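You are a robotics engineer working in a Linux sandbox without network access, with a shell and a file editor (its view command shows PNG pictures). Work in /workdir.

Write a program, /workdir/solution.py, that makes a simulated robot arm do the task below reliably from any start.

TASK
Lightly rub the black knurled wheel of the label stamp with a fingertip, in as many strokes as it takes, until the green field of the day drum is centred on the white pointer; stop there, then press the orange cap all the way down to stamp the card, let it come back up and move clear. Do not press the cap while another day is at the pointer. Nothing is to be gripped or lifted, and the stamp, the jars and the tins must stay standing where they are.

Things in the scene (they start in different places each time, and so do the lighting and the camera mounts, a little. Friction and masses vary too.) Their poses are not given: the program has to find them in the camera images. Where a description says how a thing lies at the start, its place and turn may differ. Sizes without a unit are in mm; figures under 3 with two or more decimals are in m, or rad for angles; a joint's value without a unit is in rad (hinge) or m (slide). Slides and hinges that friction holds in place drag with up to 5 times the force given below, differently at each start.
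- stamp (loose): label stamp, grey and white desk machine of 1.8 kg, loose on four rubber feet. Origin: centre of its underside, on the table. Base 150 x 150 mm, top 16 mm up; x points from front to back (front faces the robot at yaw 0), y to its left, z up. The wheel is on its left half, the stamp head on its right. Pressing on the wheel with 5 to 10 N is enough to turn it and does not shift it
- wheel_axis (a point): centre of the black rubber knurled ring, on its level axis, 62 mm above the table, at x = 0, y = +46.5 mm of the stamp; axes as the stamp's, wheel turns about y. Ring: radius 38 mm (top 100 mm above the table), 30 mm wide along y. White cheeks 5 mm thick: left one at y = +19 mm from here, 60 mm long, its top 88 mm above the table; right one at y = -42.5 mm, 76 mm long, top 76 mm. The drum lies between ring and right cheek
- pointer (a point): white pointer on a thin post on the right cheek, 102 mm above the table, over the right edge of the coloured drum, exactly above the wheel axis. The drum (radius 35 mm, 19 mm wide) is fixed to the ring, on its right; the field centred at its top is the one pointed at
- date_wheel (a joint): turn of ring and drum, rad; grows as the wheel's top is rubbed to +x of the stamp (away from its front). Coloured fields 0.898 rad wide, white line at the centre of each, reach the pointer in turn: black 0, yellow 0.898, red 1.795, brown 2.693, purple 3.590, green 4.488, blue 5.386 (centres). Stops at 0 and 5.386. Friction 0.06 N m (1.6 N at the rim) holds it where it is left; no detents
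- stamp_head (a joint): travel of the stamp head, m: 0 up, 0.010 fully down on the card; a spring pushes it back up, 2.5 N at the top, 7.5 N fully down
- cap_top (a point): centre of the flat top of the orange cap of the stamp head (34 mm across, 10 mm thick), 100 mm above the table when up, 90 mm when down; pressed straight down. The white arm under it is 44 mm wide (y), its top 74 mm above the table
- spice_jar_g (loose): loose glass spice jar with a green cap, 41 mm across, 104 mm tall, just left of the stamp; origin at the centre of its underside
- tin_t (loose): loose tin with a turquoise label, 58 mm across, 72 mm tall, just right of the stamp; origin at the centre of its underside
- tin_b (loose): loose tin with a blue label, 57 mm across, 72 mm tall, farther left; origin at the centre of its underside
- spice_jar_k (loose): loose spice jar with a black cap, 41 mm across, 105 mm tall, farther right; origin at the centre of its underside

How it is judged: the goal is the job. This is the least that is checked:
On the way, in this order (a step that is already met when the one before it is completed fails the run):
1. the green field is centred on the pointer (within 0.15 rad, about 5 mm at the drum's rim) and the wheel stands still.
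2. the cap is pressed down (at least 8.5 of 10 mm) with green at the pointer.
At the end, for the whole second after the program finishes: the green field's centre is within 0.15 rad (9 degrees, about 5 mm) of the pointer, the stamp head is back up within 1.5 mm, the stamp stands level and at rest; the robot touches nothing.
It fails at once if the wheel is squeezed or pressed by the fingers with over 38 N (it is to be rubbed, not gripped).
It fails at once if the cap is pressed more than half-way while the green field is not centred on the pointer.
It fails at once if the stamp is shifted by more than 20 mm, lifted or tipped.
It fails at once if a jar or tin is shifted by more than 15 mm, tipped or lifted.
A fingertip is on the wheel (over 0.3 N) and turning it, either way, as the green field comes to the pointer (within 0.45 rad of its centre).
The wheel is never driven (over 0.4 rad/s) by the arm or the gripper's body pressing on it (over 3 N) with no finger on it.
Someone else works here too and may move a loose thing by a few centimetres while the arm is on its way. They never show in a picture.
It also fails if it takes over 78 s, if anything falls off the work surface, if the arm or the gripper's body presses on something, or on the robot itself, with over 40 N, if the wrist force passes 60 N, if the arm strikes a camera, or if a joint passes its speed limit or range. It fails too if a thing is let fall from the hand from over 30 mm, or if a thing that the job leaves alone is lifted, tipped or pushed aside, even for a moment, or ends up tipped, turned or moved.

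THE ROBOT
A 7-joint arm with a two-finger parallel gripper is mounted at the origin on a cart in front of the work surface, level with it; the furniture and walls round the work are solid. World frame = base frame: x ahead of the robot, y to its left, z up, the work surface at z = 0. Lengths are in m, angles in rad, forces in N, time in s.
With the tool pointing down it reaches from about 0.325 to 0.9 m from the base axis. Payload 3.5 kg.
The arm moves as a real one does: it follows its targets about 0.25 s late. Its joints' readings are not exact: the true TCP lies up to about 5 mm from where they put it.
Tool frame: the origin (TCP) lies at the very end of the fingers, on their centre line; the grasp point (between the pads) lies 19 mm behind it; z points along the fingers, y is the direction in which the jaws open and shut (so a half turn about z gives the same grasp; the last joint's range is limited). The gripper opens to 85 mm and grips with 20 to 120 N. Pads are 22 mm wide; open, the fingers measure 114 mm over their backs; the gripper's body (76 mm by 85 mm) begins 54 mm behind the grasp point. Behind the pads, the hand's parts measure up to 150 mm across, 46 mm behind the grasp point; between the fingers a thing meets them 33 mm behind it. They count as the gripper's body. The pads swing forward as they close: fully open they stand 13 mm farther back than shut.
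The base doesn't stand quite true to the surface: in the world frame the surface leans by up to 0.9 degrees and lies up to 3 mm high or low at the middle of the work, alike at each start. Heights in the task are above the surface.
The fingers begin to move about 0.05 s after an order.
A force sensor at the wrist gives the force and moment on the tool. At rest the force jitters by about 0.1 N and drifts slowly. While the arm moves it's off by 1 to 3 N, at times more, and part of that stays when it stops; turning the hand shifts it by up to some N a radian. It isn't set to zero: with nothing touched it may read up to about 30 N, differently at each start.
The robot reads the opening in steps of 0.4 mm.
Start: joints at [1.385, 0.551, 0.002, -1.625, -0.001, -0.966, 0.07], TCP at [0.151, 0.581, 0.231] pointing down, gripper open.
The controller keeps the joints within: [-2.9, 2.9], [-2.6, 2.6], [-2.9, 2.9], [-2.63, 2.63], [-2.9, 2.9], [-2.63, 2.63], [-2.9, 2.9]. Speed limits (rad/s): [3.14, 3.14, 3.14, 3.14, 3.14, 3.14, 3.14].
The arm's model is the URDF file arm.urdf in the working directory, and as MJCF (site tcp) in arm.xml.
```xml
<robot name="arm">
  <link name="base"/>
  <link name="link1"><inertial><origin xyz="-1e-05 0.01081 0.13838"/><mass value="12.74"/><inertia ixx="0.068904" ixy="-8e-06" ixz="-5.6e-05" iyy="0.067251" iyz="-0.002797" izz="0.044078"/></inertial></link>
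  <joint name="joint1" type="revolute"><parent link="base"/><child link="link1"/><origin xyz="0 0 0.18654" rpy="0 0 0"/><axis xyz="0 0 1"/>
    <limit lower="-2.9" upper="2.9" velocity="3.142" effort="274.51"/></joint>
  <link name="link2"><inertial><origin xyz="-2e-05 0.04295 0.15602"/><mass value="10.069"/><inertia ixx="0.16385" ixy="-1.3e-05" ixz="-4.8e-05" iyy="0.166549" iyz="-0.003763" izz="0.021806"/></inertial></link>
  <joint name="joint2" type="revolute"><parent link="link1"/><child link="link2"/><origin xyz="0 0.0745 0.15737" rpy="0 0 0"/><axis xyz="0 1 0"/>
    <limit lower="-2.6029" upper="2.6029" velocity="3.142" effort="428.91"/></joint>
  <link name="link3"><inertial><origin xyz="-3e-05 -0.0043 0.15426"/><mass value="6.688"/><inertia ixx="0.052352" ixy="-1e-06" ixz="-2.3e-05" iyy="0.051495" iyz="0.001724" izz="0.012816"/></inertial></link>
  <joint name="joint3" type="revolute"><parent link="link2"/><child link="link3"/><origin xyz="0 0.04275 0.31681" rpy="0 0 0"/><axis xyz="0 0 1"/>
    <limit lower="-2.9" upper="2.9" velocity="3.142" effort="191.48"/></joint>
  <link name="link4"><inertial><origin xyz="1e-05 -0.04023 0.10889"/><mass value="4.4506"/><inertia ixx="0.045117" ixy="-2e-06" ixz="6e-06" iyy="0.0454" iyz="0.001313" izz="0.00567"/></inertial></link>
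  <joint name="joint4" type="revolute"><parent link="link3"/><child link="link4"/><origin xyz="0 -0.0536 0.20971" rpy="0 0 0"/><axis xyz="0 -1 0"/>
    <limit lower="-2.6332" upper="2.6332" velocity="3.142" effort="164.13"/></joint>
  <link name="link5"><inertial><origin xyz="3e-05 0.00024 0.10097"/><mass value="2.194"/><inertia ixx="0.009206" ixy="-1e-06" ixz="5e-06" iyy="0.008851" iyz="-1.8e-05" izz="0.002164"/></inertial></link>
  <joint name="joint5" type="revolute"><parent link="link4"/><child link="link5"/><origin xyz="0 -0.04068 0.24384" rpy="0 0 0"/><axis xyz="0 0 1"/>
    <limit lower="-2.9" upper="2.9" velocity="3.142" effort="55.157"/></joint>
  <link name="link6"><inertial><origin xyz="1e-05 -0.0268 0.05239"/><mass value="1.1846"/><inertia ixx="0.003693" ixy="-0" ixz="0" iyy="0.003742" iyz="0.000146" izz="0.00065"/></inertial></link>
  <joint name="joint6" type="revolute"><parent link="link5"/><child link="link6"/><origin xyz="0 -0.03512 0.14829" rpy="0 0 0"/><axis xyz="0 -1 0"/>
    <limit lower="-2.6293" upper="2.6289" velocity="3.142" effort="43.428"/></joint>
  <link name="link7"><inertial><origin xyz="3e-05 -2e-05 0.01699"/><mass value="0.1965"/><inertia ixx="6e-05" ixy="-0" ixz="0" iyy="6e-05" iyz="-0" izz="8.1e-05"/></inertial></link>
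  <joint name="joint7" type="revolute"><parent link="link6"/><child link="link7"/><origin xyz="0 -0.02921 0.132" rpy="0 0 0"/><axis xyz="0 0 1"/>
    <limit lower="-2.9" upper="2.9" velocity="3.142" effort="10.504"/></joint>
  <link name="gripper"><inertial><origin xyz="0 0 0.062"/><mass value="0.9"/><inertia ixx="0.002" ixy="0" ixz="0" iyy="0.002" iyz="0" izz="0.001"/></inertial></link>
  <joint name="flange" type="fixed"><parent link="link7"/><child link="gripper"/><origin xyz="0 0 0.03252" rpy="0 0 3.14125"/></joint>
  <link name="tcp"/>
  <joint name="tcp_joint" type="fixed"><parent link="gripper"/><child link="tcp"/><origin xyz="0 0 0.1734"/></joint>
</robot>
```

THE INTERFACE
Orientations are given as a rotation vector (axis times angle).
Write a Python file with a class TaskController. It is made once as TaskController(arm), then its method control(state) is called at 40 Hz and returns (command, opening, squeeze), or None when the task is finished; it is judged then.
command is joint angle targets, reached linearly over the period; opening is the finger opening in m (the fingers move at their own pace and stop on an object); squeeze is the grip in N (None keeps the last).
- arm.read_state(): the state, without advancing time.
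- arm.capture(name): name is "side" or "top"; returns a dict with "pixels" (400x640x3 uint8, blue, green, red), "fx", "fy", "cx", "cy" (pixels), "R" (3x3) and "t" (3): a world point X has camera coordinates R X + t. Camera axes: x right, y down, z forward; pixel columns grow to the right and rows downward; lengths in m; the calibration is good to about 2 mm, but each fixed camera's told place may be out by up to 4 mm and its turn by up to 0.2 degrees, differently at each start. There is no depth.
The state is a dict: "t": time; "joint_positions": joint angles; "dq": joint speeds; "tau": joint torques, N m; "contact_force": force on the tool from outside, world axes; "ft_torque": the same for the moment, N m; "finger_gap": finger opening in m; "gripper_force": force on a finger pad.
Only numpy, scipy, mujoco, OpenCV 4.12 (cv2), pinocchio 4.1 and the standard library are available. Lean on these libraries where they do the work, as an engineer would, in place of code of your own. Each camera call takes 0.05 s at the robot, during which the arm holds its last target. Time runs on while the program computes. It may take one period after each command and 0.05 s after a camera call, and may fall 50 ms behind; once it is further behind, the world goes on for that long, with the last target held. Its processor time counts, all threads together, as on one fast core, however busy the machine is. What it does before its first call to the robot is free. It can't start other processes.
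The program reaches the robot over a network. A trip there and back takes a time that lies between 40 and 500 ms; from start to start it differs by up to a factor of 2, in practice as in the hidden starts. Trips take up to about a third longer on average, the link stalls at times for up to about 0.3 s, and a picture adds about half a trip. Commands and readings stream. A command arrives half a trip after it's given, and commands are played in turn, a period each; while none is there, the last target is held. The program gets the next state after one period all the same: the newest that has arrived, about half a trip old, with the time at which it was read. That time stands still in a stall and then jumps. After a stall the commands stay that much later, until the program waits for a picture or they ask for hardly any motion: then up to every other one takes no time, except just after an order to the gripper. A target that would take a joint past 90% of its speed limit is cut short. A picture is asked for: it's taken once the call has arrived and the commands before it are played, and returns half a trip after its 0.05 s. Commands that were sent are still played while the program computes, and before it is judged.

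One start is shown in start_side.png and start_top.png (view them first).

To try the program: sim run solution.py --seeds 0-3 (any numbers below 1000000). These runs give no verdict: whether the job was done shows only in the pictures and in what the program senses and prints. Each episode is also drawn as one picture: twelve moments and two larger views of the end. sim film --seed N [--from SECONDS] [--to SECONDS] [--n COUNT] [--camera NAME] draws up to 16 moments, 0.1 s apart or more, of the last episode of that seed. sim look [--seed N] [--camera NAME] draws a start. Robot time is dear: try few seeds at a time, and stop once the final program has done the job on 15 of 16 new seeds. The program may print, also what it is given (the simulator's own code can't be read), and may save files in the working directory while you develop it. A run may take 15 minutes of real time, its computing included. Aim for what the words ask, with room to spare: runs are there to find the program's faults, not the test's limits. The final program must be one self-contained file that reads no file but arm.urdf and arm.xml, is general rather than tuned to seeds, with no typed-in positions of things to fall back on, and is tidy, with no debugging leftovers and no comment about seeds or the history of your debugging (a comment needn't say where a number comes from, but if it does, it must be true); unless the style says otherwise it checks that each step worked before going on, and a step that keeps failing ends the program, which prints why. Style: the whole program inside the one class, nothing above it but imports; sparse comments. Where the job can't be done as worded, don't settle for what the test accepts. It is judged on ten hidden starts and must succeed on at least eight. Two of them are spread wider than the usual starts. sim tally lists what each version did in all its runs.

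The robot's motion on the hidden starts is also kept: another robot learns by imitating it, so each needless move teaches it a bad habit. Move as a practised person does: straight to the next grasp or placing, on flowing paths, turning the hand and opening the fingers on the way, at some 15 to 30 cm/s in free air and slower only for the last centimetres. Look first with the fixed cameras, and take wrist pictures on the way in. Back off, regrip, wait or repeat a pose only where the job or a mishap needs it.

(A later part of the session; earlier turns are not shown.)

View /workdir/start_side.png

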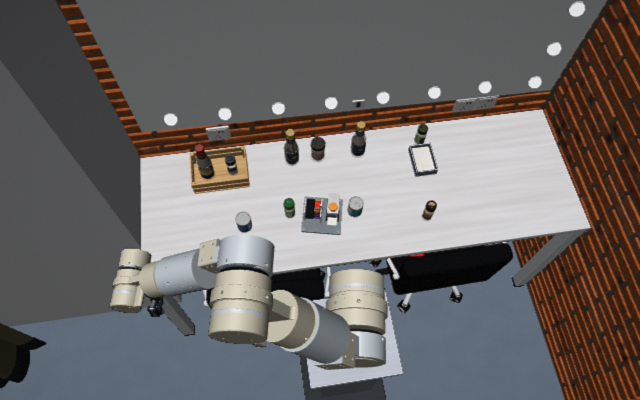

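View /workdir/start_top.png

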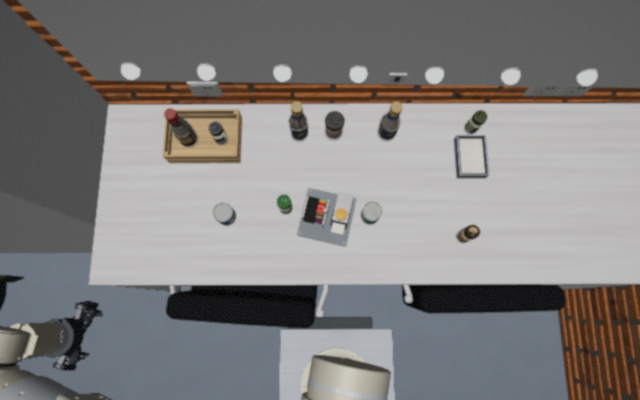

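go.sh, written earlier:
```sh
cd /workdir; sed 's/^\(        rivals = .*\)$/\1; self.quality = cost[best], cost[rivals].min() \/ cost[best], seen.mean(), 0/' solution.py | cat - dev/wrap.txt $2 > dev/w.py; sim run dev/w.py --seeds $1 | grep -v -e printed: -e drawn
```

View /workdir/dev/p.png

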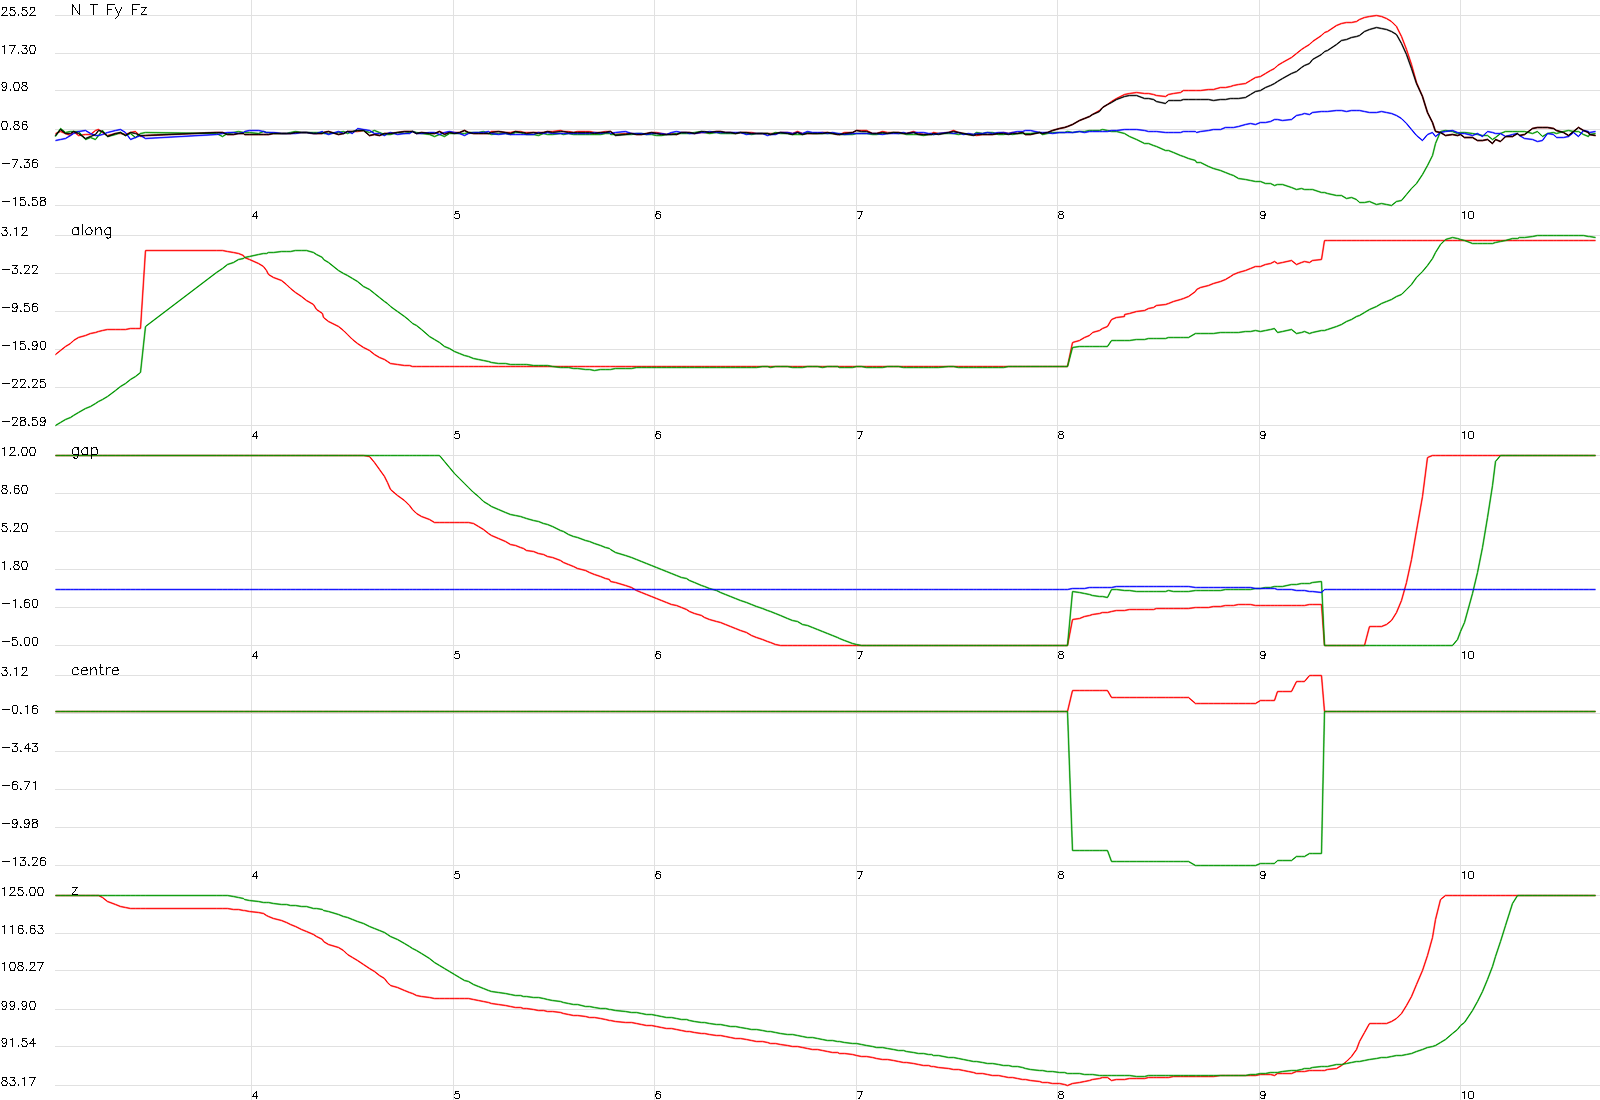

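```bash
cd /workdir; python - <<'E'
import sys;sys.path.insert(0,'dev');from ed import *
rep("""            if gap < -0.014:
                return
""","""            if gap < -self.search_depth:
                self.search_depth = 0.014
                return
""")
rep("        self.pitch = self.along = 0.0\n","        self.pitch = self.along = 0.0\n        self.search_depth = 0.009\n")
rep("if lost > 1.0 or -way * tangential > self.JAM_FORCE:","if lost > 1.0 or -way * tangential > self.JAM_FORCE or pressure > 2 * self.JAM_FORCE:")
rep("1.5, 10.5, 13.0, 30.0","1.5, 10.5, 11.5, 32.0")
rep("self._rim(self._on_rim(self.target)[0])\n        x, z","self._rim(self._on_rim(self._sense()[0])[0])\n        x, z")
rep("CREEP = 0.025","CREEP = 0.015")
rep("""            return [(colour, np.array([[radius * c, b / 1000, self.AXIS[2] + radius * s] for c, s in circle for b in y]))]
""","""            rims = [[radius * c, b / 1000, self.AXIS[2] + radius * s] for c, s in circle for b in y]
            return [(colour, np.array(rims))]
""")
save()
E
sed -i 's/k=int(abs(s.bias\[0\])\*1000)%2/k=1/' dev/fakeB.txt; sh dev/go.sh 20 dev/fakeB.txt; sh dev/go.sh 22,51,54; sed -n 305,460p solution.py
```

```text
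seed 20: ran (24.52 s, 0.05 s of it while the program computed)
  peaks (forces smoothed over 0.04 s; joint_speed as a share of its limit): {'wrist_N': 17.29, 'joint_speed': 0.17}
    t0.0 side [ 0.5625  0.0166  0.0497  0.0075 -0.0146] 1.783 q 8880 3.1 1.00 c [0. 0.] drag 3.5 trim 0.0 al 0.0
    t0.0 top [ 0.5564  0.0156  0.0454  0.016  -0.012 ] 1.748 q 10853 2.2 1.00 c [0. 0.] drag 3.5 trim 0.0 al 0.0
    t3.5 top [ 0.5564  0.0156  0.045   0.016  -0.012 ] 1.748 q 12231 2.1 1.00 c [0. 0.] drag 3.5 trim 0.0 al 0.0
    fake late [-0.02   0.022  0.   ]
    t8.3 top [ 0.5566  0.0156  0.0422  0.016  -0.012 ] 1.748 q 10145 2.3 1.00 c [0. 0.] drag 3.5 trim 0.0 al -18.9
    t8.9 top [ 0.5565  0.0156  0.0442  0.016  -0.012 ] 1.748 q 12684 2.0 1.00 c [0. 0.] drag 3.5 trim 0.0 al -18.9
    t14.4 top [ 0.5565  0.0156  0.0441  0.016  -0.012 ] 3.228 q 6195 4.0 1.00 c [-2.4 -4.6] drag 5.0 trim -0.1 al 33.0
    t18.4 top [ 0.5565  0.0156  0.0439  0.016  -0.012 ] 4.458 q 9910 2.9 1.00 c [-2.6 -4.6] drag 4.9 trim -0.7 al 27.1
    t19.1 top [ 0.5565  0.0155  0.044   0.016  -0.012 ] 4.498 q 13351 2.5 1.00 c [-2.6 -4.6] drag 4.9 trim -0.7 al 27.1
    Stamped with green +0.010 rad from the pointer.
    key 4552
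1 run
seed 22: ran (24.21 s, 0.05 s of it while the program computed)
  peaks (forces smoothed over 0.04 s; joint_speed as a share of its limit): {'wrist_N': 18.8, 'joint_speed': 0.2}
    t0.0 side [0.4903 0.0245 0.3069 0.0154 0.0091] 1.61 q 7927 4.4 1.00 c [0. 0.] drag 3.5 trim 0.0 al 0.0
    t0.0 top [0.4913 0.0193 0.3045 0.016  0.0118] 1.597 q 10203 3.5 1.00 c [0. 0.] drag 3.5 trim 0.0 al 0.0
    t3.4 top [0.4912 0.0193 0.3065 0.016  0.0118] 1.597 q 9253 3.8 0.93 c [0. 0.] drag 3.5 trim 0.0 al 0.0
    t9.2 top [0.4912 0.0194 0.3056 0.016  0.0118] 2.437 q 12695 2.5 1.00 c [ 1.3 -3.2] drag 7.7 trim -0.4 al 20.4
    t12.2 top [0.4912 0.0194 0.3049 0.016  0.0118] 3.567 q 13438 2.5 1.00 c [ 1.3 -3.1] drag 8.4 trim -0.1 al 33.0
    t15.9 top [0.4913 0.0194 0.3058 0.016  0.0118] 4.557 q 15562 2.3 1.00 c [ 1.3 -3.2] drag 8.0 trim -0.6 al 22.2
    t17.8 top [0.4912 0.0194 0.3065 0.016  0.0118] 4.517 q 14690 2.4 1.00 c [ 1.3 -3.2] drag 8.0 trim -0.2 al -0.4
    t18.4 top [0.4912 0.0194 0.3063 0.016  0.0118] 4.507 q 13403 2.5 1.00 c [ 1.3 -3.2] drag 8.0 trim -0.2 al -0.4
    Stamped with green +0.019 rad from the pointer.
    key 1705
seed 51: ran (18.41 s)
  peaks (forces smoothed over 0.04 s; joint_speed as a share of its limit): {'wrist_N': 17.74, 'joint_speed': 0.16}
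    t0.0 side [ 0.5233 -0.132  -0.6644  0.0108 -0.0033] 2.248 q 9638 2.9 1.00 c [0. 0.] drag 3.5 trim 0.0 al 0.0
    t0.0 top [ 0.5258 -0.1354 -0.6732  0.016  -0.0105] 2.236 q 17094 1.9 1.00 c [0. 0.] drag 3.5 trim 0.0 al 0.0
    t3.9 top [ 0.5259 -0.1352 -0.6737  0.016  -0.0105] 2.246 q 16758 1.9 1.00 c [0. 0.] drag 3.5 trim 0.0 al 0.0
    t9.3 top [ 0.5259 -0.1352 -0.6733  0.016  -0.0105] 3.396 q 15619 2.4 1.00 c [ 2.3 -3.6] drag 4.4 trim -0.3 al 21.5
    t12.9 top [ 0.5258 -0.1352 -0.6728  0.016  -0.0105] 4.496 q 22872 2.0 1.00 c [ 2.2 -3.7] drag 4.3 trim -0.6 al 22.2
    t13.5 top [ 0.5259 -0.1352 -0.6733  0.016  -0.0105] 4.506 q 23441 2.0 1.00 c [ 2.2 -3.7] drag 4.3 trim -0.6 al 22.2
    Stamped with green +0.018 rad from the pointer.
    key 1438
seed 54: ran (19.57 s, 0.21 s of it while the program computed)
  peaks (forces smoothed over 0.04 s; joint_speed as a share of its limit): {'wrist_N': 18.65, 'joint_speed': 0.31}
    t0.0 side [0.4493 0.0275 0.4869 0.0145 0.0103] 2.107 q 9473 2.6 1.00 c [0. 0.] drag 3.5 trim 0.0 al 0.0
    t0.0 top [0.4554 0.0305 0.4901 0.016  0.0063] 2.124 q 9719 2.7 1.00 c [0. 0.] drag 3.5 trim 0.0 al 0.0
    t3.5 top [0.4552 0.0304 0.4936 0.016  0.0063] 2.135 q 10374 2.6 0.99 c [0. 0.] drag 3.5 trim 0.0 al 0.0
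    t8.6 top [0.4553 0.0305 0.4903 0.016  0.0063] 3.334 q 10054 2.2 1.00 c [ 0.1 -2.4] drag 6.6 trim -0.5 al 26.3
    t12.3 top [0.4553 0.0304 0.4915 0.016  0.0063] 4.424 q 7028 3.4 1.00 c [ 0.1 -2.5] drag 6.8 trim -0.6 al 25.7
    t13.0 top [0.4553 0.0305 0.4925 0.016  0.0063] 4.444 q 6141 3.7 1.00 c [ 0.1 -2.4] drag 6.8 trim -0.7 al 25.3
    t13.7 top [0.4553 0.0305 0.4903 0.016  0.0063] 4.444 q 6257 3.6 1.00 c [ 0.1 -2.4] drag 6.8 trim -0.7 al 25.3
    Stamped with green -0.044 rad from the pointer.
    key 1052
3 run
            yield self._command(self.target - step * out)

    def _rub(self, travel):
        """Drags the rim along under a light press; returns the distance covered."""
        way = np.sign(travel)
        self.along, self.angle_seen = self._on_rim(self._sense()[0])[0], False
        offset = self.target - self._pressing_target(way * self.drag)
        covered = speed = settled = lost = 0.0
        while settled < 0.25:
            pressure, tangential = self._feel()
            lost = lost + self.DT if pressure < self.TOUCH_FORCE else 0.0
            if lost > 1.0 or -way * tangential > self.JAM_FORCE or pressure > 2 * self.JAM_FORCE:
                self.touching = False
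                self._doubt_rim()
                break
            if self.fresh:
                self.trim = np.clip(self.trim + 2e-4 * (self.pressure - pressure) * self.DT, -0.003, 0.003)
                if covered > 0.012 or -way * tangential > self.drag:
                    self.drag += 0.07 * (np.clip(-way * tangential, 1, 9) - self.drag)
                self.pressure = max(self.pressure, 1.4 * self.drag)
            left = max(0.0, min(abs(travel) - covered, self._stroke_to(way) + self.STROKE_SPARE - way * self.along))
            cruise = np.interp(np.sqrt(self.centre_cov[0, 0]), [0.001, 0.0025], [0.026, 0.010])
            speed = min(cruise, speed + 0.08 * self.DT, np.sqrt(2 * 0.05 * left))
            step = min(speed * self.DT, left)
            self.along += way * step
            covered += step
            settled += self.DT * (left < 1e-4)
            offset *= 0.8
            yield self._command(self._pressing_target(way * self.drag) + offset)
        return way * covered

    def _lift(self):
        """Leaves the rim along its normal, so as not to turn the wheel, and rises clear of it."""
        point, normal = self._rim(self._on_rim(self._sense()[0])[0])
        x, z = point + 0.008 * normal
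        self.touching = self.angle_seen = False
        yield from self._glide([self._world([x, z]), self._world([x, self.centre[1] + self.RING + 0.014])], 0.08)

    # ------------------------------------------------------------------ arm

    def _kinematics(self, q):
        """Tip position and hand orientation."""
        self.data.qpos[:] = q
        mujoco.mj_kinematics(self.model, self.data)
        hand = self.data.site_xmat[0].reshape(3, 3).copy()
        return self.data.site_xpos[0] + self.PAD_HALF_WIDTH * hand[:, 0], hand

    def _jacobian(self, q):
        tip, _ = self._kinematics(q)
        mujoco.mj_comPos(self.model, self.data)
        jacobian = np.zeros((6, 7))
        mujoco.mj_jac(self.model, self.data, jacobian[:3], jacobian[3:], tip, self.model.site_bodyid[0])
        return jacobian

    def _give(self, force):
        """How far the tip falls short of its target under a force."""
        jacobian = self._jacobian(self.q)[:3]
        return (jacobian / self.JOINT_STIFFNESS @ jacobian.T + self.CONTACT_GIVE * np.eye(3)) @ force

    def _choose_hand(self):
        """Jaws along the rub, leaning left of the top camera's line of sight.

        The hand also pitches fore or aft as needed to keep the wrist neither cramped nor far out.
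        """
        wheel = self._world(self.centre + [0, self.RING])
        _, y, z = (self.top_camera - wheel) @ self.axes
        best_lean = np.clip(np.arctan2(y, z) + 0.42, 0.45, 0.62)
        pitch, lean = (a.ravel() for a in np.meshgrid(np.linspace(-0.3, 0.3, 31), best_lean - np.linspace(0, 0.12, 7)))
        turns = np.column_stack([pitch, np.pi - lean, np.full_like(lean, -np.pi / 2)])
        hands = self.axes @ Rotation.from_euler("YXZ", turns).as_matrix()
        reach = np.linalg.norm((wheel - self.WRIST_TO_TIP * hands[:, :, 2])[:, :2], axis=1)
        wanted = reach.clip(np.linalg.norm(wheel[:2]) - 0.02).clip(*self.WRIST_REACH)
        cramped = np.maximum(self.WRIST_REACH[0] - 0.05 - reach, 0)
        best = (np.abs(reach - wanted) + 3 * cramped + 0.01 * np.abs(pitch) - 0.4 * lean).argmin()
        self.pitch = pitch[best]
        return hands[best]

    def _command(self, tip, hand=None):
        hand = self.hand if hand is None else hand
        q = self.q.copy()
        swing = 0.8 * np.linalg.norm(tip - self.target)
        q[2] += np.clip(self.ELBOW - q[2], -swing, swing)
        others = np.arange(7) != 2
        for _ in range(3):
            at, facing = self._kinematics(q)
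            miss = np.r_[tip - at, Rotation.from_matrix(hand @ facing.T).as_rotvec()]
            q[others] += np.linalg.solve(self._jacobian(q)[:, others], miss)
        if np.any(np.abs(q) > self.model.jnt_range[:, 1] - 0.02) or np.abs(q - self.q).max() > 2.7 * self.DT:
            raise self.Failure("the stamp is out of the arm's reach")
        self.q, self.target, self.hand = q, tip, hand
        return q

    def _glide(self, points, speed, hand=None, flow=0.0):
        """Moves along the Bezier curve from the present target through the given control points."""
        curve = BPoly(np.array([self.target, *points])[:, None], [0, 1])
        yield from self._follow(curve(np.linspace(0, 1, 200)), speed, hand, flow)

    def _follow(self, path, speed, hand=None, flow=0.0):
        """Follows a path with eased ends, arriving with the speed `flow` and slowing for fast joints."""
        length = np.r_[0, np.cumsum(np.linalg.norm(np.diff(path, axis=0), axis=1))]
        first = self.hand
        turn = np.zeros(3) if hand is None else Rotation.from_matrix(hand @ first.T).as_rotvec()
        cruise = max(length[-1] / speed, np.linalg.norm(turn) / 0.8, 0.2)
        ramp = min(0.6, 0.7 * cruise)
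        t = np.arange(self.DT / 2, cruise + ramp, self.DT)
        rise, fall = (np.sin(np.pi / 2 * np.clip(x / ramp, 0, 1)) ** 2 for x in (t, cruise + ramp - t))
        pace = rise * (fall + (1 - fall) * flow / speed)
        progress = np.r_[0, np.cumsum(pace)] / pace.sum()
        clock, rate = 0.0, 1.0
        while clock < len(pace):
            clock += rate
            u = np.interp(clock, np.arange(len(progress)), progress)
            tip = np.array([np.interp(u * length[-1], length, x) for x in path.T])
            before = self.q
            yield self._command(tip, Rotation.from_rotvec(u * turn).as_matrix() @ first)
            rate = np.clip(rate * self.JOINT_SPEED * self.DT / (np.abs(self.q - before).max() + 1e-9), 0.05, 1)

    def _hold(self, seconds):
        for _ in range(round(seconds / self.DT)):
            yield self.q

    def _sense(self):
        """Measured tip position, corrected for the give of the contact, and the force on it."""
        force = self.state["contact_force"] - self.bias
        return self._kinematics(self.state["joint_positions"])[0] + self.CONTACT_GIVE * force, force

    # ------------------------------------------------------------------ seeing

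    def _survey(self):
        """Finds the stamp in both cameras and averages out their errors."""
        for _ in range(3):
            angles = {}
            for name in ("side", "top"):
                camera = self.arm.capture(name)
                view, angle = self._observe(name, camera)
                if view is not None:
                    self.views[name], angles[name] = view, angle
            self.top_camera = -camera["R"].T @ camera["t"]
            if len(angles) == 2 and np.linalg.norm(self.views["top"][:2] - self.views["side"][:2]) > 0.025:
                del angles["side"]
            if angles.get("top") is not None:
                pose = np.average([self.views[n][:3] for n in angles], 0, [self.TRUST[n] for n in angles])
                self.view_error = {n: self.views[n][:3] - pose for n in angles}
                self._place(pose)
                self.angle, self.angle_seen = angles["top"], True
                return
            self.views = {}
        raise self.Failure("the cameras do not show the stamp")

    def _place(self, pose):
        self.pose = pose
        self.origin = np.array([pose[0], pose[1], 0.0])
        self.axes = Rotation.from_euler("z", pose[2]).as_matrix()

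    def _look(self):
        """Reads the drum and checks the stamp's place; true if the tip has to be brought to it anew."""
```

```bash
cd /workdir; cat > dev/tc.py <<'E'
import pickle,glob,os,numpy as np
for f in sorted(glob.glob('dev/log_*'),key=os.path.getmtime)[-12:]:
    log,caps=pickle.load(open(f,'rb'));out=[]
    for a,b in zip(log,log[1:]):
        if a['tag'][-1:]==['_touch'] and b['tag'][-1:]==['_rub']: out.append('%.1f'%(a['rim'][1]*1e3))
    T=[l for l in log if l['tag'][-1:]==['_touch']];N=lambda l:(l['F']@l['axes'])[::2]@l['rim'][2]
    first=[l for l in log if l['tag'][-1:]==['_rub']][0]['t'] if out else 0
    air=[N(l) for l in T if l['t']<first-.3]
    R=[l for l in log if l['tag'][-1:]==['_rub']]
    print(f,out,'max air N before first touch %.2f'%max(air,default=0),'rub N max %.1f'%max(map(N,R),default=0),'T max %.1f'%max([abs((l['F']@l['axes'])[::2]@[l['rim'][2][1],-l['rim'][2][0]]) for l in R],default=0))
E
python dev/tc.py
```

```text
dev/log_1155.pkl ['-4.2', '0.7', '0.6'] max air N before first touch 0.36 rub N max 12.5 T max 7.4
dev/log_2091.pkl ['-3.6', '0.6', '1.6'] max air N before first touch 0.56 rub N max 11.6 T max 7.2
dev/log_3526.pkl ['0.0', '2.9', '0.5'] max air N before first touch 0.87 rub N max 13.5 T max 5.9
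dev/log_2293.pkl ['1.4', '0.5', '0.9'] max air N before first touch 0.73 rub N max 13.0 T max 7.6
dev/log_0829.pkl ['-5.8', '0.2', '0.5'] max air N before first touch 0.78 rub N max 12.9 T max 7.0
dev/log_1807.pkl ['-4.6', '0.3', '0.3', '0.3'] max air N before first touch 0.91 rub N max 12.1 T max 3.5
dev/log_2766.pkl ['-3.7', '0.7', '0.3'] max air N before first touch 0.62 rub N max 12.1 T max 6.3
dev/log_2204.pkl ['-1.5', '1.0'] max air N before first touch 0.65 rub N max 13.9 T max 6.2
dev/log_4552.pkl ['-2.4', '0.9'] max air N before first touch 0.77 rub N max 11.5 T max 5.5
dev/log_1438.pkl ['-3.6', '0.5'] max air N before first touch 0.70 rub N max 11.6 T max 5.2
dev/log_1052.pkl ['-1.5', '0.7'] max air N before first touch 0.42 rub N max 12.2 T max 7.6
dev/log_1705.pkl ['-2.7', '0.6', '0.3'] max air N before first touch 0.69 rub N max 16.3 T max 9.1
```

```bash
cd /workdir; python dev/show.py 1705
```

View /workdir/dev/p.png

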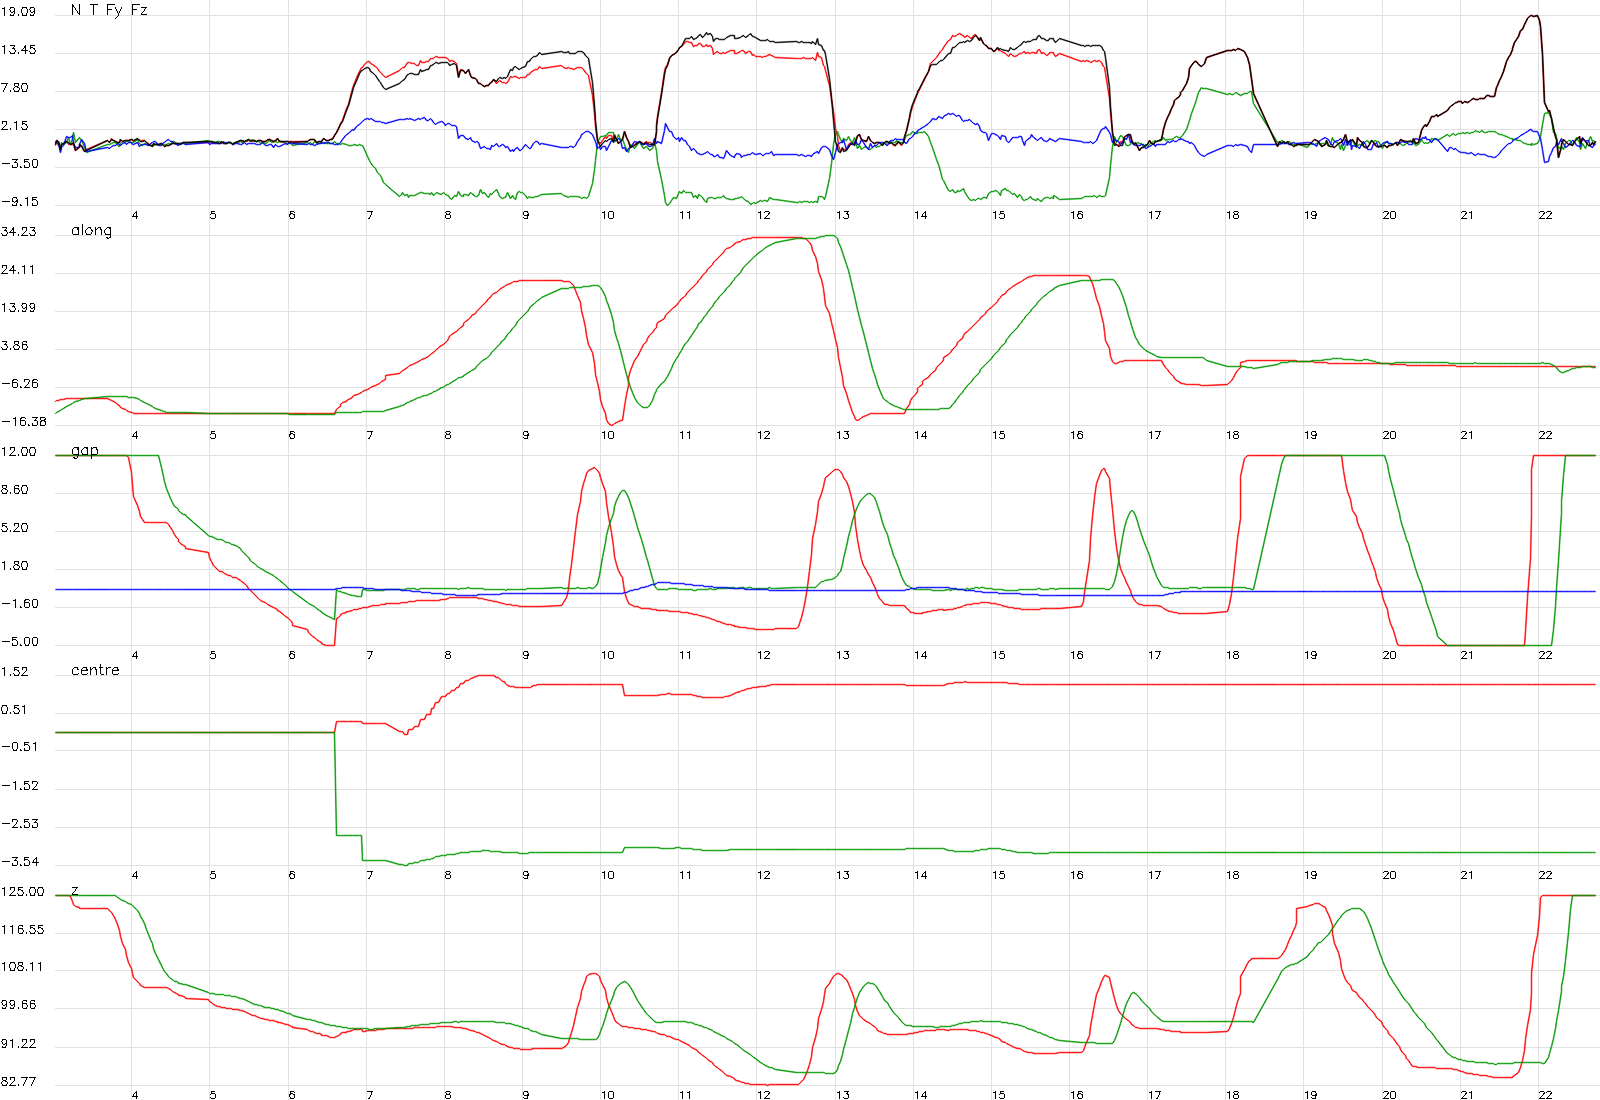

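```bash
cd /workdir; python - <<'E'
import sys;sys.path.insert(0,'dev');from ed import *
between("    def _touch","    def _rub",'''    def _touch(self):
        """Sinks onto the rim, never commanding more than a light press beyond the last reading."""
        out = self.axes[:, ::2] @ self._rim(self.along)[1]
        first_floor, lead = (-0.0015, 0.002) if self.rim_known else (0.003, 0.003)
        for _ in range(int(6 / self.DT)):
            tip, force = self._sense()
            along, gap, _ = self._on_rim(tip)
            floor = first_floor
            if abs(along - self.along) < 0.004 and gap < self._free_air():
                if force @ out > self.TOUCH_FORCE:
                    self.along = along
                    self._feel()
                    self.touching = self.rim_known = True
                    return
                if gap < -self.search_depth:
                    self.search_depth = 0.014
                    return
                floor = min(floor, gap - lead)
            step = np.clip(0.4 * (self._on_rim(self.target)[1] - floor), 0, 0.015 * self.DT)
            yield self._command(self.target - step * out)

    def _free_air(self):
        """Clearance from the rim beyond which the tip is taken to touch nothing."""
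        return 0.0025 if self.rim_known else 0.007

''')
rep("self._on_rim(tip)[1] > (0.003 if self.rim_known else 0.007):","self._on_rim(tip)[1] > self._free_air():")
rep("        self.along, self.angle_seen = self._on_rim(self._sense()[0])[0], False\n","        self.angle_seen = False\n")
rep("1.5, 10.5, 11.5, 32.0","1.5, 10.5, 12.5, 32.0")
rep("-0.019, 0.030, 0.003","-0.019, 0.029, 0.0025")
rep("1.4 * self.drag","1.3 * self.drag")
save()
E
sh dev/go.sh 22,54 | grep -v " t0.0"; python dev/show.py 1705
```

View /workdir/dev/p.png

```text
seed 22: ran (22.29 s)
  peaks (forces smoothed over 0.04 s; joint_speed as a share of its limit): {'wrist_N': 17.77, 'joint_speed': 0.2}
    t3.4 top [0.4912 0.0193 0.3064 0.016  0.0118] 1.597 q 10013 3.6 0.97 c [0. 0.] drag 3.5 trim 0.0 al 0.0
    t8.9 top [0.4912 0.0194 0.3052 0.016  0.0118] 2.527 q 12335 2.5 1.00 c [ 1.2 -3.2] drag 7.8 trim -0.4 al 20.2
    t12.4 top [0.4912 0.0194 0.3055 0.016  0.0118] 3.537 q 12123 2.7 1.00 c [ 1.3 -3.2] drag 8.3 trim -0.7 al 22.6
    t15.8 top [0.4913 0.0194 0.3058 0.016  0.0118] 4.467 q 10979 2.9 1.00 c [ 1.3 -3.2] drag 8.0 trim -0.7 al 21.4
    t16.5 top [0.4912 0.0195 0.3057 0.016  0.0118] 4.487 q 11963 2.7 1.00 c [ 1.3 -3.2] drag 8.0 trim -0.7 al 21.4
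    Stamped with green -0.001 rad from the pointer.
    key 1705
seed 54: ran (18.43 s, 0.23 s of it while the program computed)
  peaks (forces smoothed over 0.04 s; joint_speed as a share of its limit): {'wrist_N': 18.01, 'joint_speed': 0.31}
    t3.5 top [0.4552 0.0304 0.4928 0.016  0.0063] 2.135 q 10278 2.6 0.99 c [0. 0.] drag 3.5 trim 0.0 al 0.0
    t8.3 top [0.4553 0.0305 0.4924 0.016  0.0063] 3.324 q 10973 2.0 1.00 c [ 0.1 -2.4] drag 6.4 trim -0.5 al 25.7
    t12.0 top [0.4553 0.0305 0.4917 0.016  0.0063] 4.434 q 7310 3.3 1.00 c [ 0.  -2.4] drag 6.6 trim -0.7 al 25.7
    t12.7 top [0.4553 0.0306 0.4911 0.016  0.0063] 4.454 q 6353 3.6 1.00 c [ 0.  -2.4] drag 6.6 trim -0.7 al 25.7
    Stamped with green -0.034 rad from the pointer.
    key 1052
2 run
```

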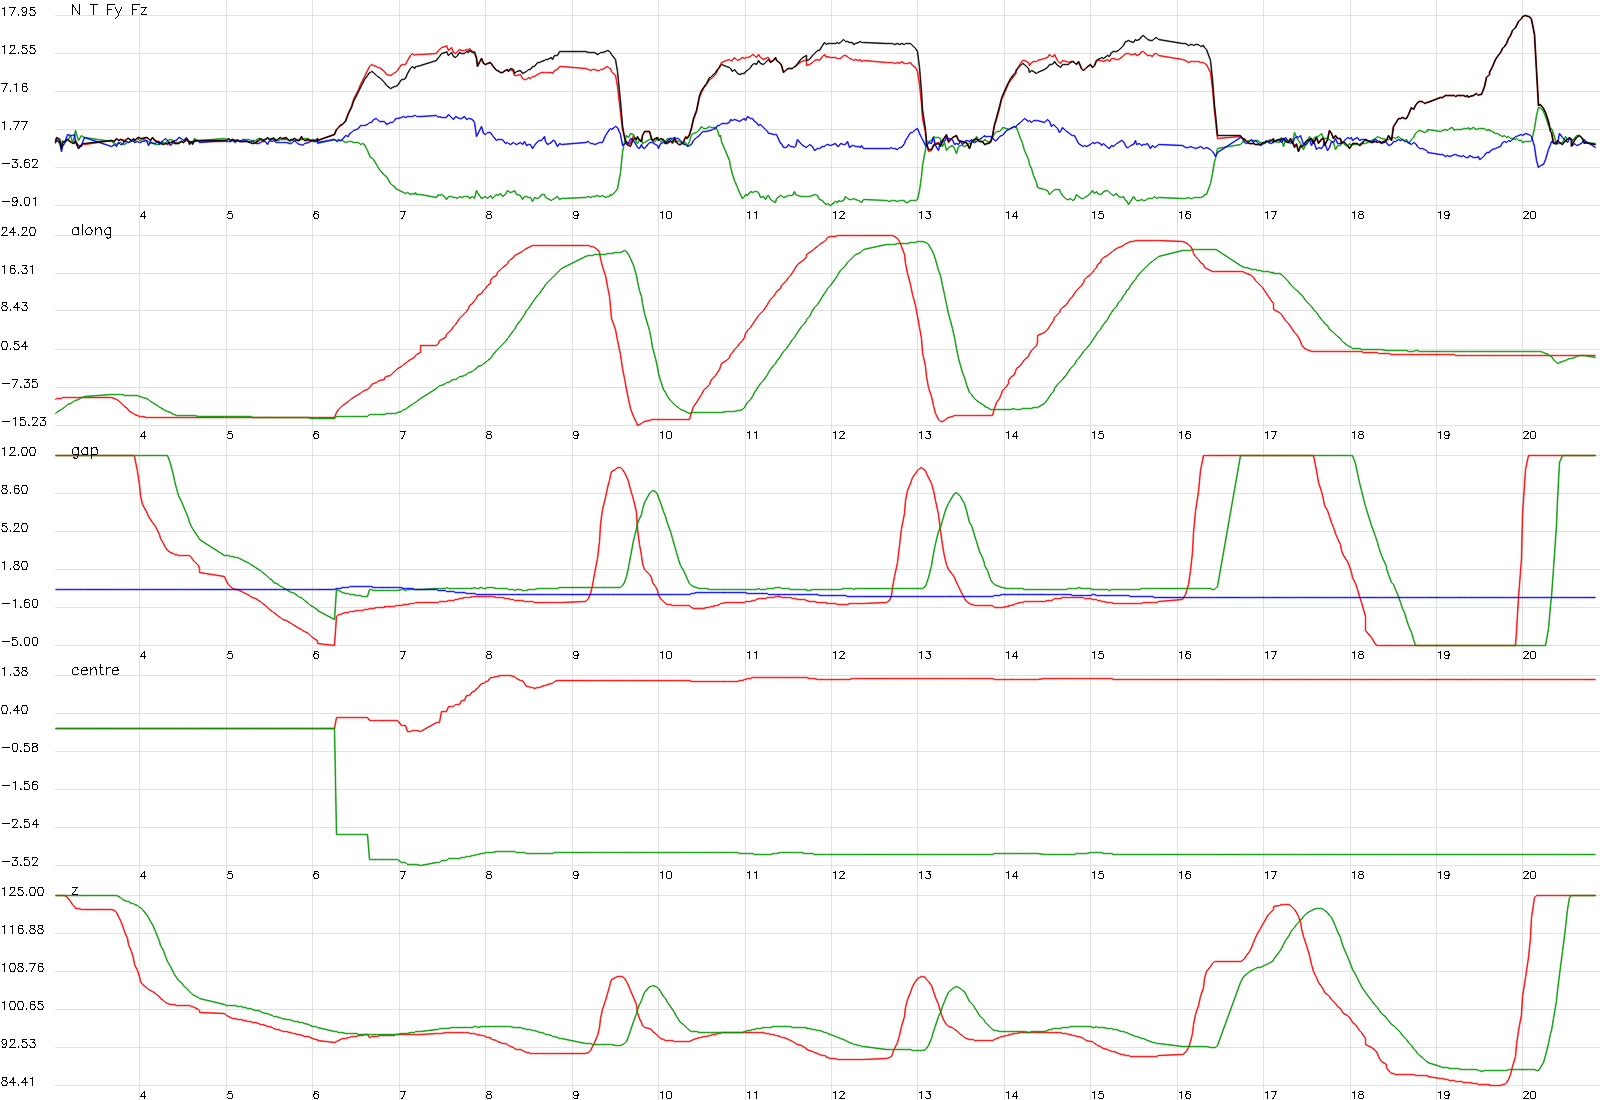

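```bash
cd /workdir; awk 'length>120{print FILENAME": "FNR}' solution.py; python -m pyflakes solution.py 2>/dev/null; md5sum solution.py; sim run solution.py --seeds 1000-1007 | grep -v printed:
```

```text
8ba7d3011356566687d390057fed62ff  solution.py
seed 1000: ran (17.2 s)
  peaks (forces smoothed over 0.04 s; joint_speed as a share of its limit): {'wrist_N': 18.2, 'joint_speed': 0.18}
    Stamped with green -0.013 rad from the pointer.
seed 1001: ran (21.98 s)
  peaks (forces smoothed over 0.04 s; joint_speed as a share of its limit): {'wrist_N': 16.9, 'joint_speed': 0.15}
    Stamped with green -0.037 rad from the pointer.
seed 1002: ran (21.35 s)
  peaks (forces smoothed over 0.04 s; joint_speed as a share of its limit): {'wrist_N': 15.54, 'joint_speed': 0.16}
    Stamped with green -0.007 rad from the pointer.
seed 1003: ran (17.17 s, 0.07 s of it while the program computed)
  peaks (forces smoothed over 0.04 s; joint_speed as a share of its limit): {'wrist_N': 17.17, 'joint_speed': 0.19}
    Stamped with green +0.003 rad from the pointer.
seed 1004: ran (18.4 s, 0.12 s of it while the program computed)
  peaks (forces smoothed over 0.04 s; joint_speed as a share of its limit): {'wrist_N': 17.14, 'joint_speed': 0.22}
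    Stamped with green +0.009 rad from the pointer.
seed 1005: ran (18.03 s, 0.09 s of it while the program computed)
  peaks (forces smoothed over 0.04 s; joint_speed as a share of its limit): {'wrist_N': 18.3, 'joint_speed': 0.2}
    Stamped with green +0.034 rad from the pointer.
seed 1006: ran (21.97 s, 0.07 s of it while the program computed)
  peaks (forces smoothed over 0.04 s; joint_speed as a share of its limit): {'wrist_N': 15.36, 'joint_speed': 0.17}
    Stamped with green +0.002 rad from the pointer.
seed 1007: ran (19.86 s, 0.05 s of it while the program computed)
  peaks (forces smoothed over 0.04 s; joint_speed as a share of its limit): {'wrist_N': 18.43, 'joint_speed': 0.14}
    Stamped with green -0.008 rad from the pointer.
seed 1000 drawn, picture: /workdir/pics/film_48_1000.png
seed 1001 drawn, picture: /workdir/pics/film_48_1001.png
seed 1002 drawn, picture: /workdir/pics/film_48_1002.png
seed 1003 drawn, picture: /workdir/pics/film_48_1003.png
seed 1004 drawn, picture: /workdir/pics/film_48_1004.png
seed 1005 drawn, picture: /workdir/pics/film_48_1005.png
seed 1006 drawn, picture: /workdir/pics/film_48_1006.png
seed 1007 drawn, picture: /workdir/pics/film_48_1007.png
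8 run
```

```bash
cd /workdir; sim run solution.py --seeds 1008-1015 | grep -v -e printed: -e drawn; sim film --seed 1001 --from 3 --to 21.9 --n 16 --camera top
```

View /workdir/pics/film_48_1001.png

```text
seed 1008: ran (20.97 s)
  peaks (forces smoothed over 0.04 s; joint_speed as a share of its limit): {'wrist_N': 18.09, 'joint_speed': 0.15}
    Stamped with green +0.015 rad from the pointer.
seed 1009: ran (22.15 s)
  peaks (forces smoothed over 0.04 s; joint_speed as a share of its limit): {'wrist_N': 17.62, 'joint_speed': 0.15}
    Stamped with green +0.075 rad from the pointer.
seed 1010: ran (20.02 s)
  peaks (forces smoothed over 0.04 s; joint_speed as a share of its limit): {'wrist_N': 17.96, 'joint_speed': 0.19}
    Stamped with green +0.029 rad from the pointer.
seed 1011: ran (23.97 s, 0.08 s of it while the program computed)
  peaks (forces smoothed over 0.04 s; joint_speed as a share of its limit): {'wrist_N': 18.19, 'joint_speed': 0.14}
    Stamped with green +0.000 rad from the pointer.
seed 1012: ran (19.42 s, 0.16 s of it while the program computed)
  peaks (forces smoothed over 0.04 s; joint_speed as a share of its limit): {'wrist_N': 18.81, 'joint_speed': 0.31}
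    Stamped with green +0.036 rad from the pointer.
seed 1013: ran (17.99 s, 0.09 s of it while the program computed)
  peaks (forces smoothed over 0.04 s; joint_speed as a share of its limit): {'wrist_N': 15.88, 'joint_speed': 0.18}
    Stamped with green +0.019 rad from the pointer.
seed 1014: ran (17.07 s)
  peaks (forces smoothed over 0.04 s; joint_speed as a share of its limit): {'wrist_N': 16.43, 'joint_speed': 0.19}
    Stamped with green +0.036 rad from the pointer.
seed 1015: ran (18.8 s, 0.05 s of it while the program computed)
  peaks (forces smoothed over 0.04 s; joint_speed as a share of its limit): {'wrist_N': 15.96, 'joint_speed': 0.14}
    Stamped with green +0.014 rad from the pointer.
8 run
picture: /workdir/pics/part_0_1001.png
```

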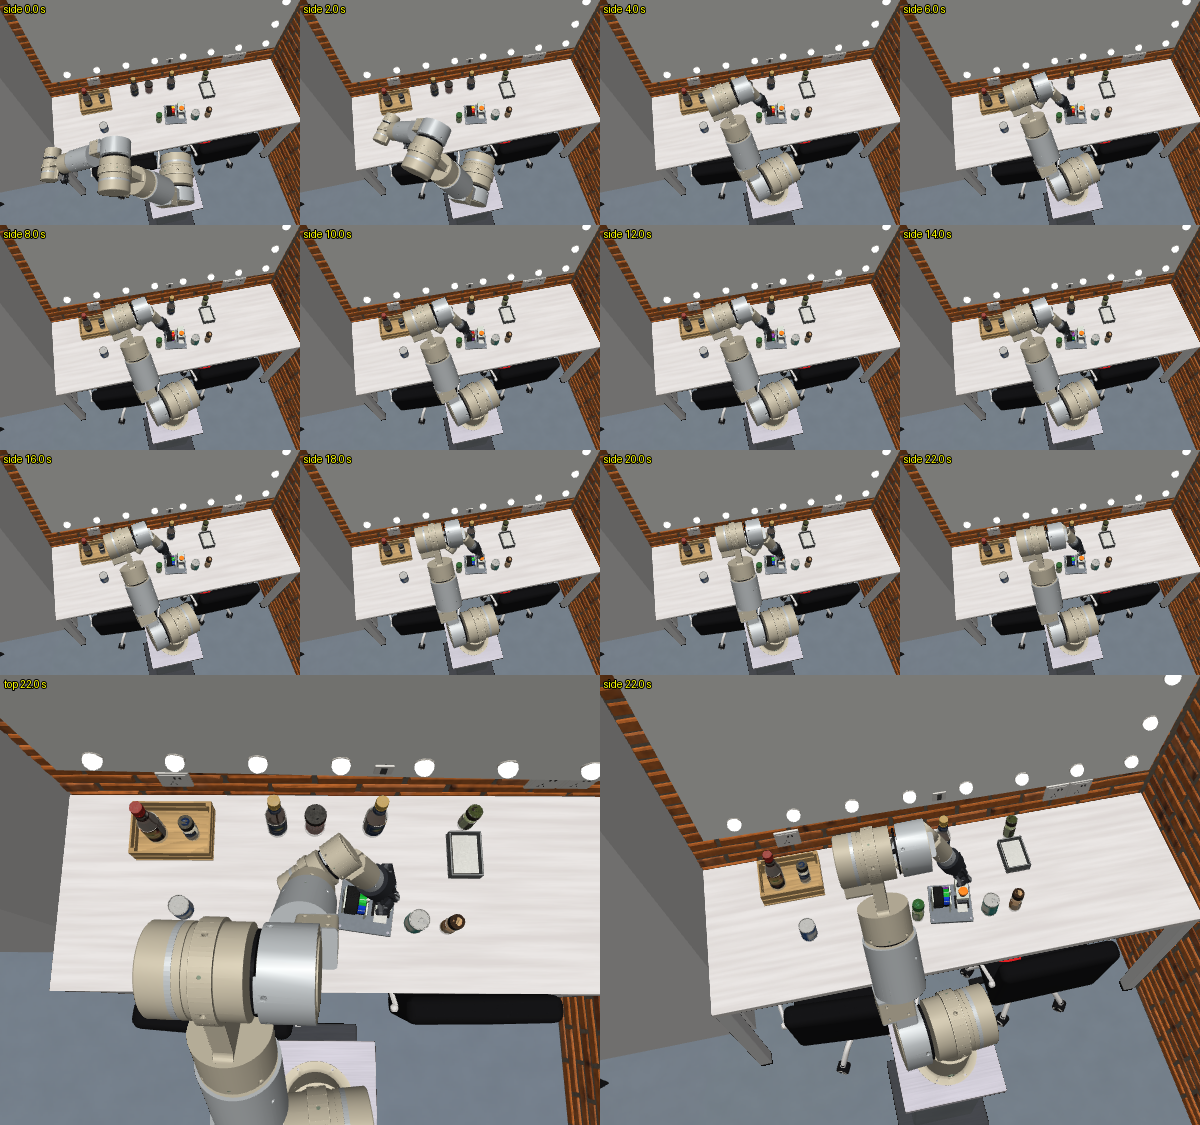

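```bash
cd /workdir; python - <<'E'
import cv2,glob,numpy as np
ims=[]
for s in range(1000,1016):
    im=cv2.imread(glob.glob('pics/film_*_%d.png'%s)[0]);a=im[675:,:600][125:290,150:480];b=im[675:,600:][135:300,170:470]
    t=np.hstack([a,b]).copy();cv2.putText(t,str(s),(3,160),0,.5,(255,0,0),2);ims.append(t)
ims+=[ims[0]*0]*2
cv2.imwrite('dev/z.png',np.vstack([np.hstack(ims[i:i+3]) for i in range(0,18,3)]))
E
sim film --seed 1009 --from 16.9 --to 17.2 --n 2 --camera top; sim tally; md5sum solution.py
```

View /workdir/dev/z.png

```text
picture: /workdir/pics/part_1_1009.png
versions 1-3: 14 runs
version 4, dev/w.py: 1 runs, on seeds 0; peak wrist force 25 N, highest fall 0 mm, largest shift of a thing to be left alone 0 mm
version 5, dev/w.py: 4 runs, on seeds 1-4; peak wrist force 22 N, highest fall 0 mm, largest shift of a thing to be left alone 0 mm
version 6, dev/w.py: 5 runs, on seeds 5-9; peak wrist force 18 N, highest fall 0 mm, largest shift of a thing to be left alone 0 mm
version 7, dev/w.py: 4 runs, on seeds 15,43,60,73; peak wrist force 20 N, highest fall 0 mm, largest shift of a thing to be left alone 0 mm
version 8, dev/w.py: 2 runs, on seeds 19,73; peak wrist force 19 N, highest fall 0 mm, largest shift of a thing to be left alone 0 mm
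version 9, dev/w.py: 2 runs, on seeds 20-21; peak wrist force 21 N, highest fall 0 mm, largest shift of a thing to be left alone 0 mm
version 10, dev/w.py: 1 runs, on seeds 73; peak wrist force 18 N, highest fall 0 mm, largest shift of a thing to be left alone 0 mm
version 11, dev/w.py: 1 runs, on seeds 20; peak wrist force 30 N, highest fall 0 mm, largest shift of a thing to be left alone 0 mm
version 12, dev/w.py: 1 runs, on seeds 20; peak wrist force 17 N, highest fall 0 mm, largest shift of a thing to be left alone 0 mm
version 13, dev/w.py: 3 runs, on seeds 22,51,54; peak wrist force 19 N, highest fall 0 mm, largest shift of a thing to be left alone 0 mm
version 14, dev/w.py: 2 runs, on seeds 22,54; peak wrist force 18 N, highest fall 0 mm, largest shift of a thing to be left alone 0 mm
version 15, solution.py as it stands: 16 runs, on seeds 1000-1015; peak wrist force 19 N, highest fall 0 mm, largest shift of a thing to be left alone 0 mm
8ba7d3011356566687d390057fed62ff  solution.py
```

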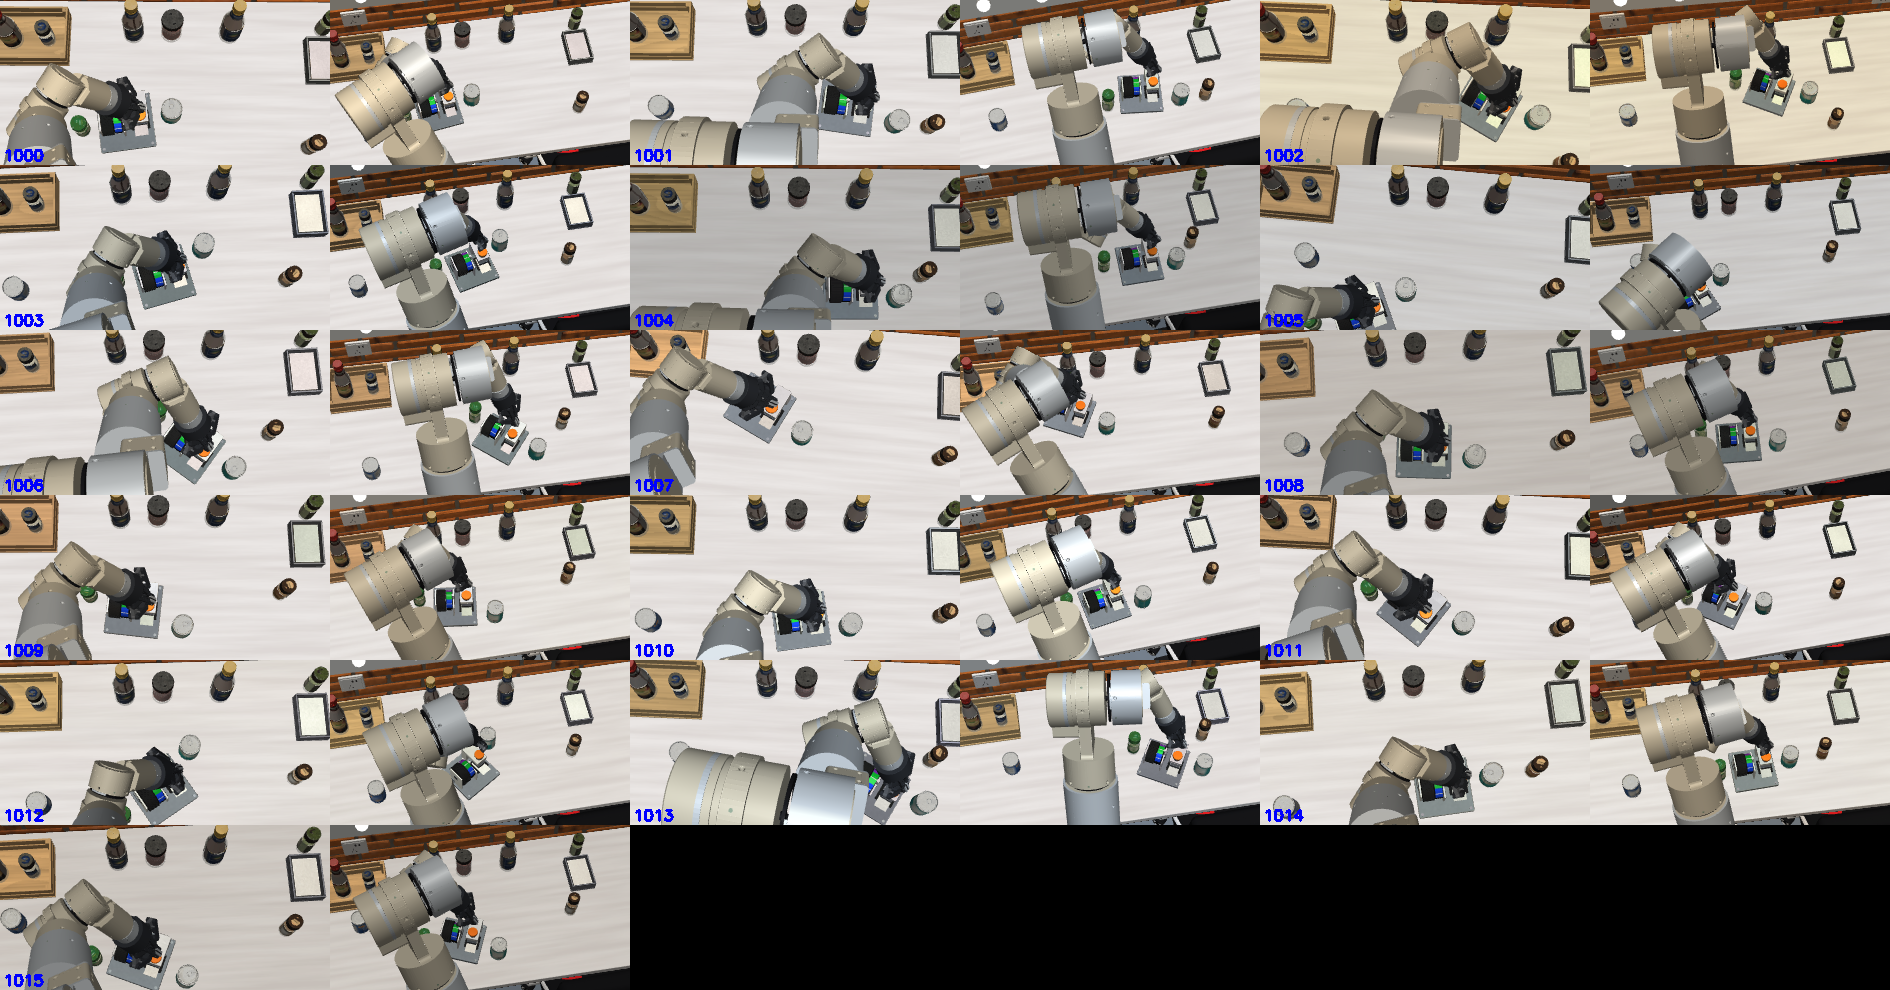

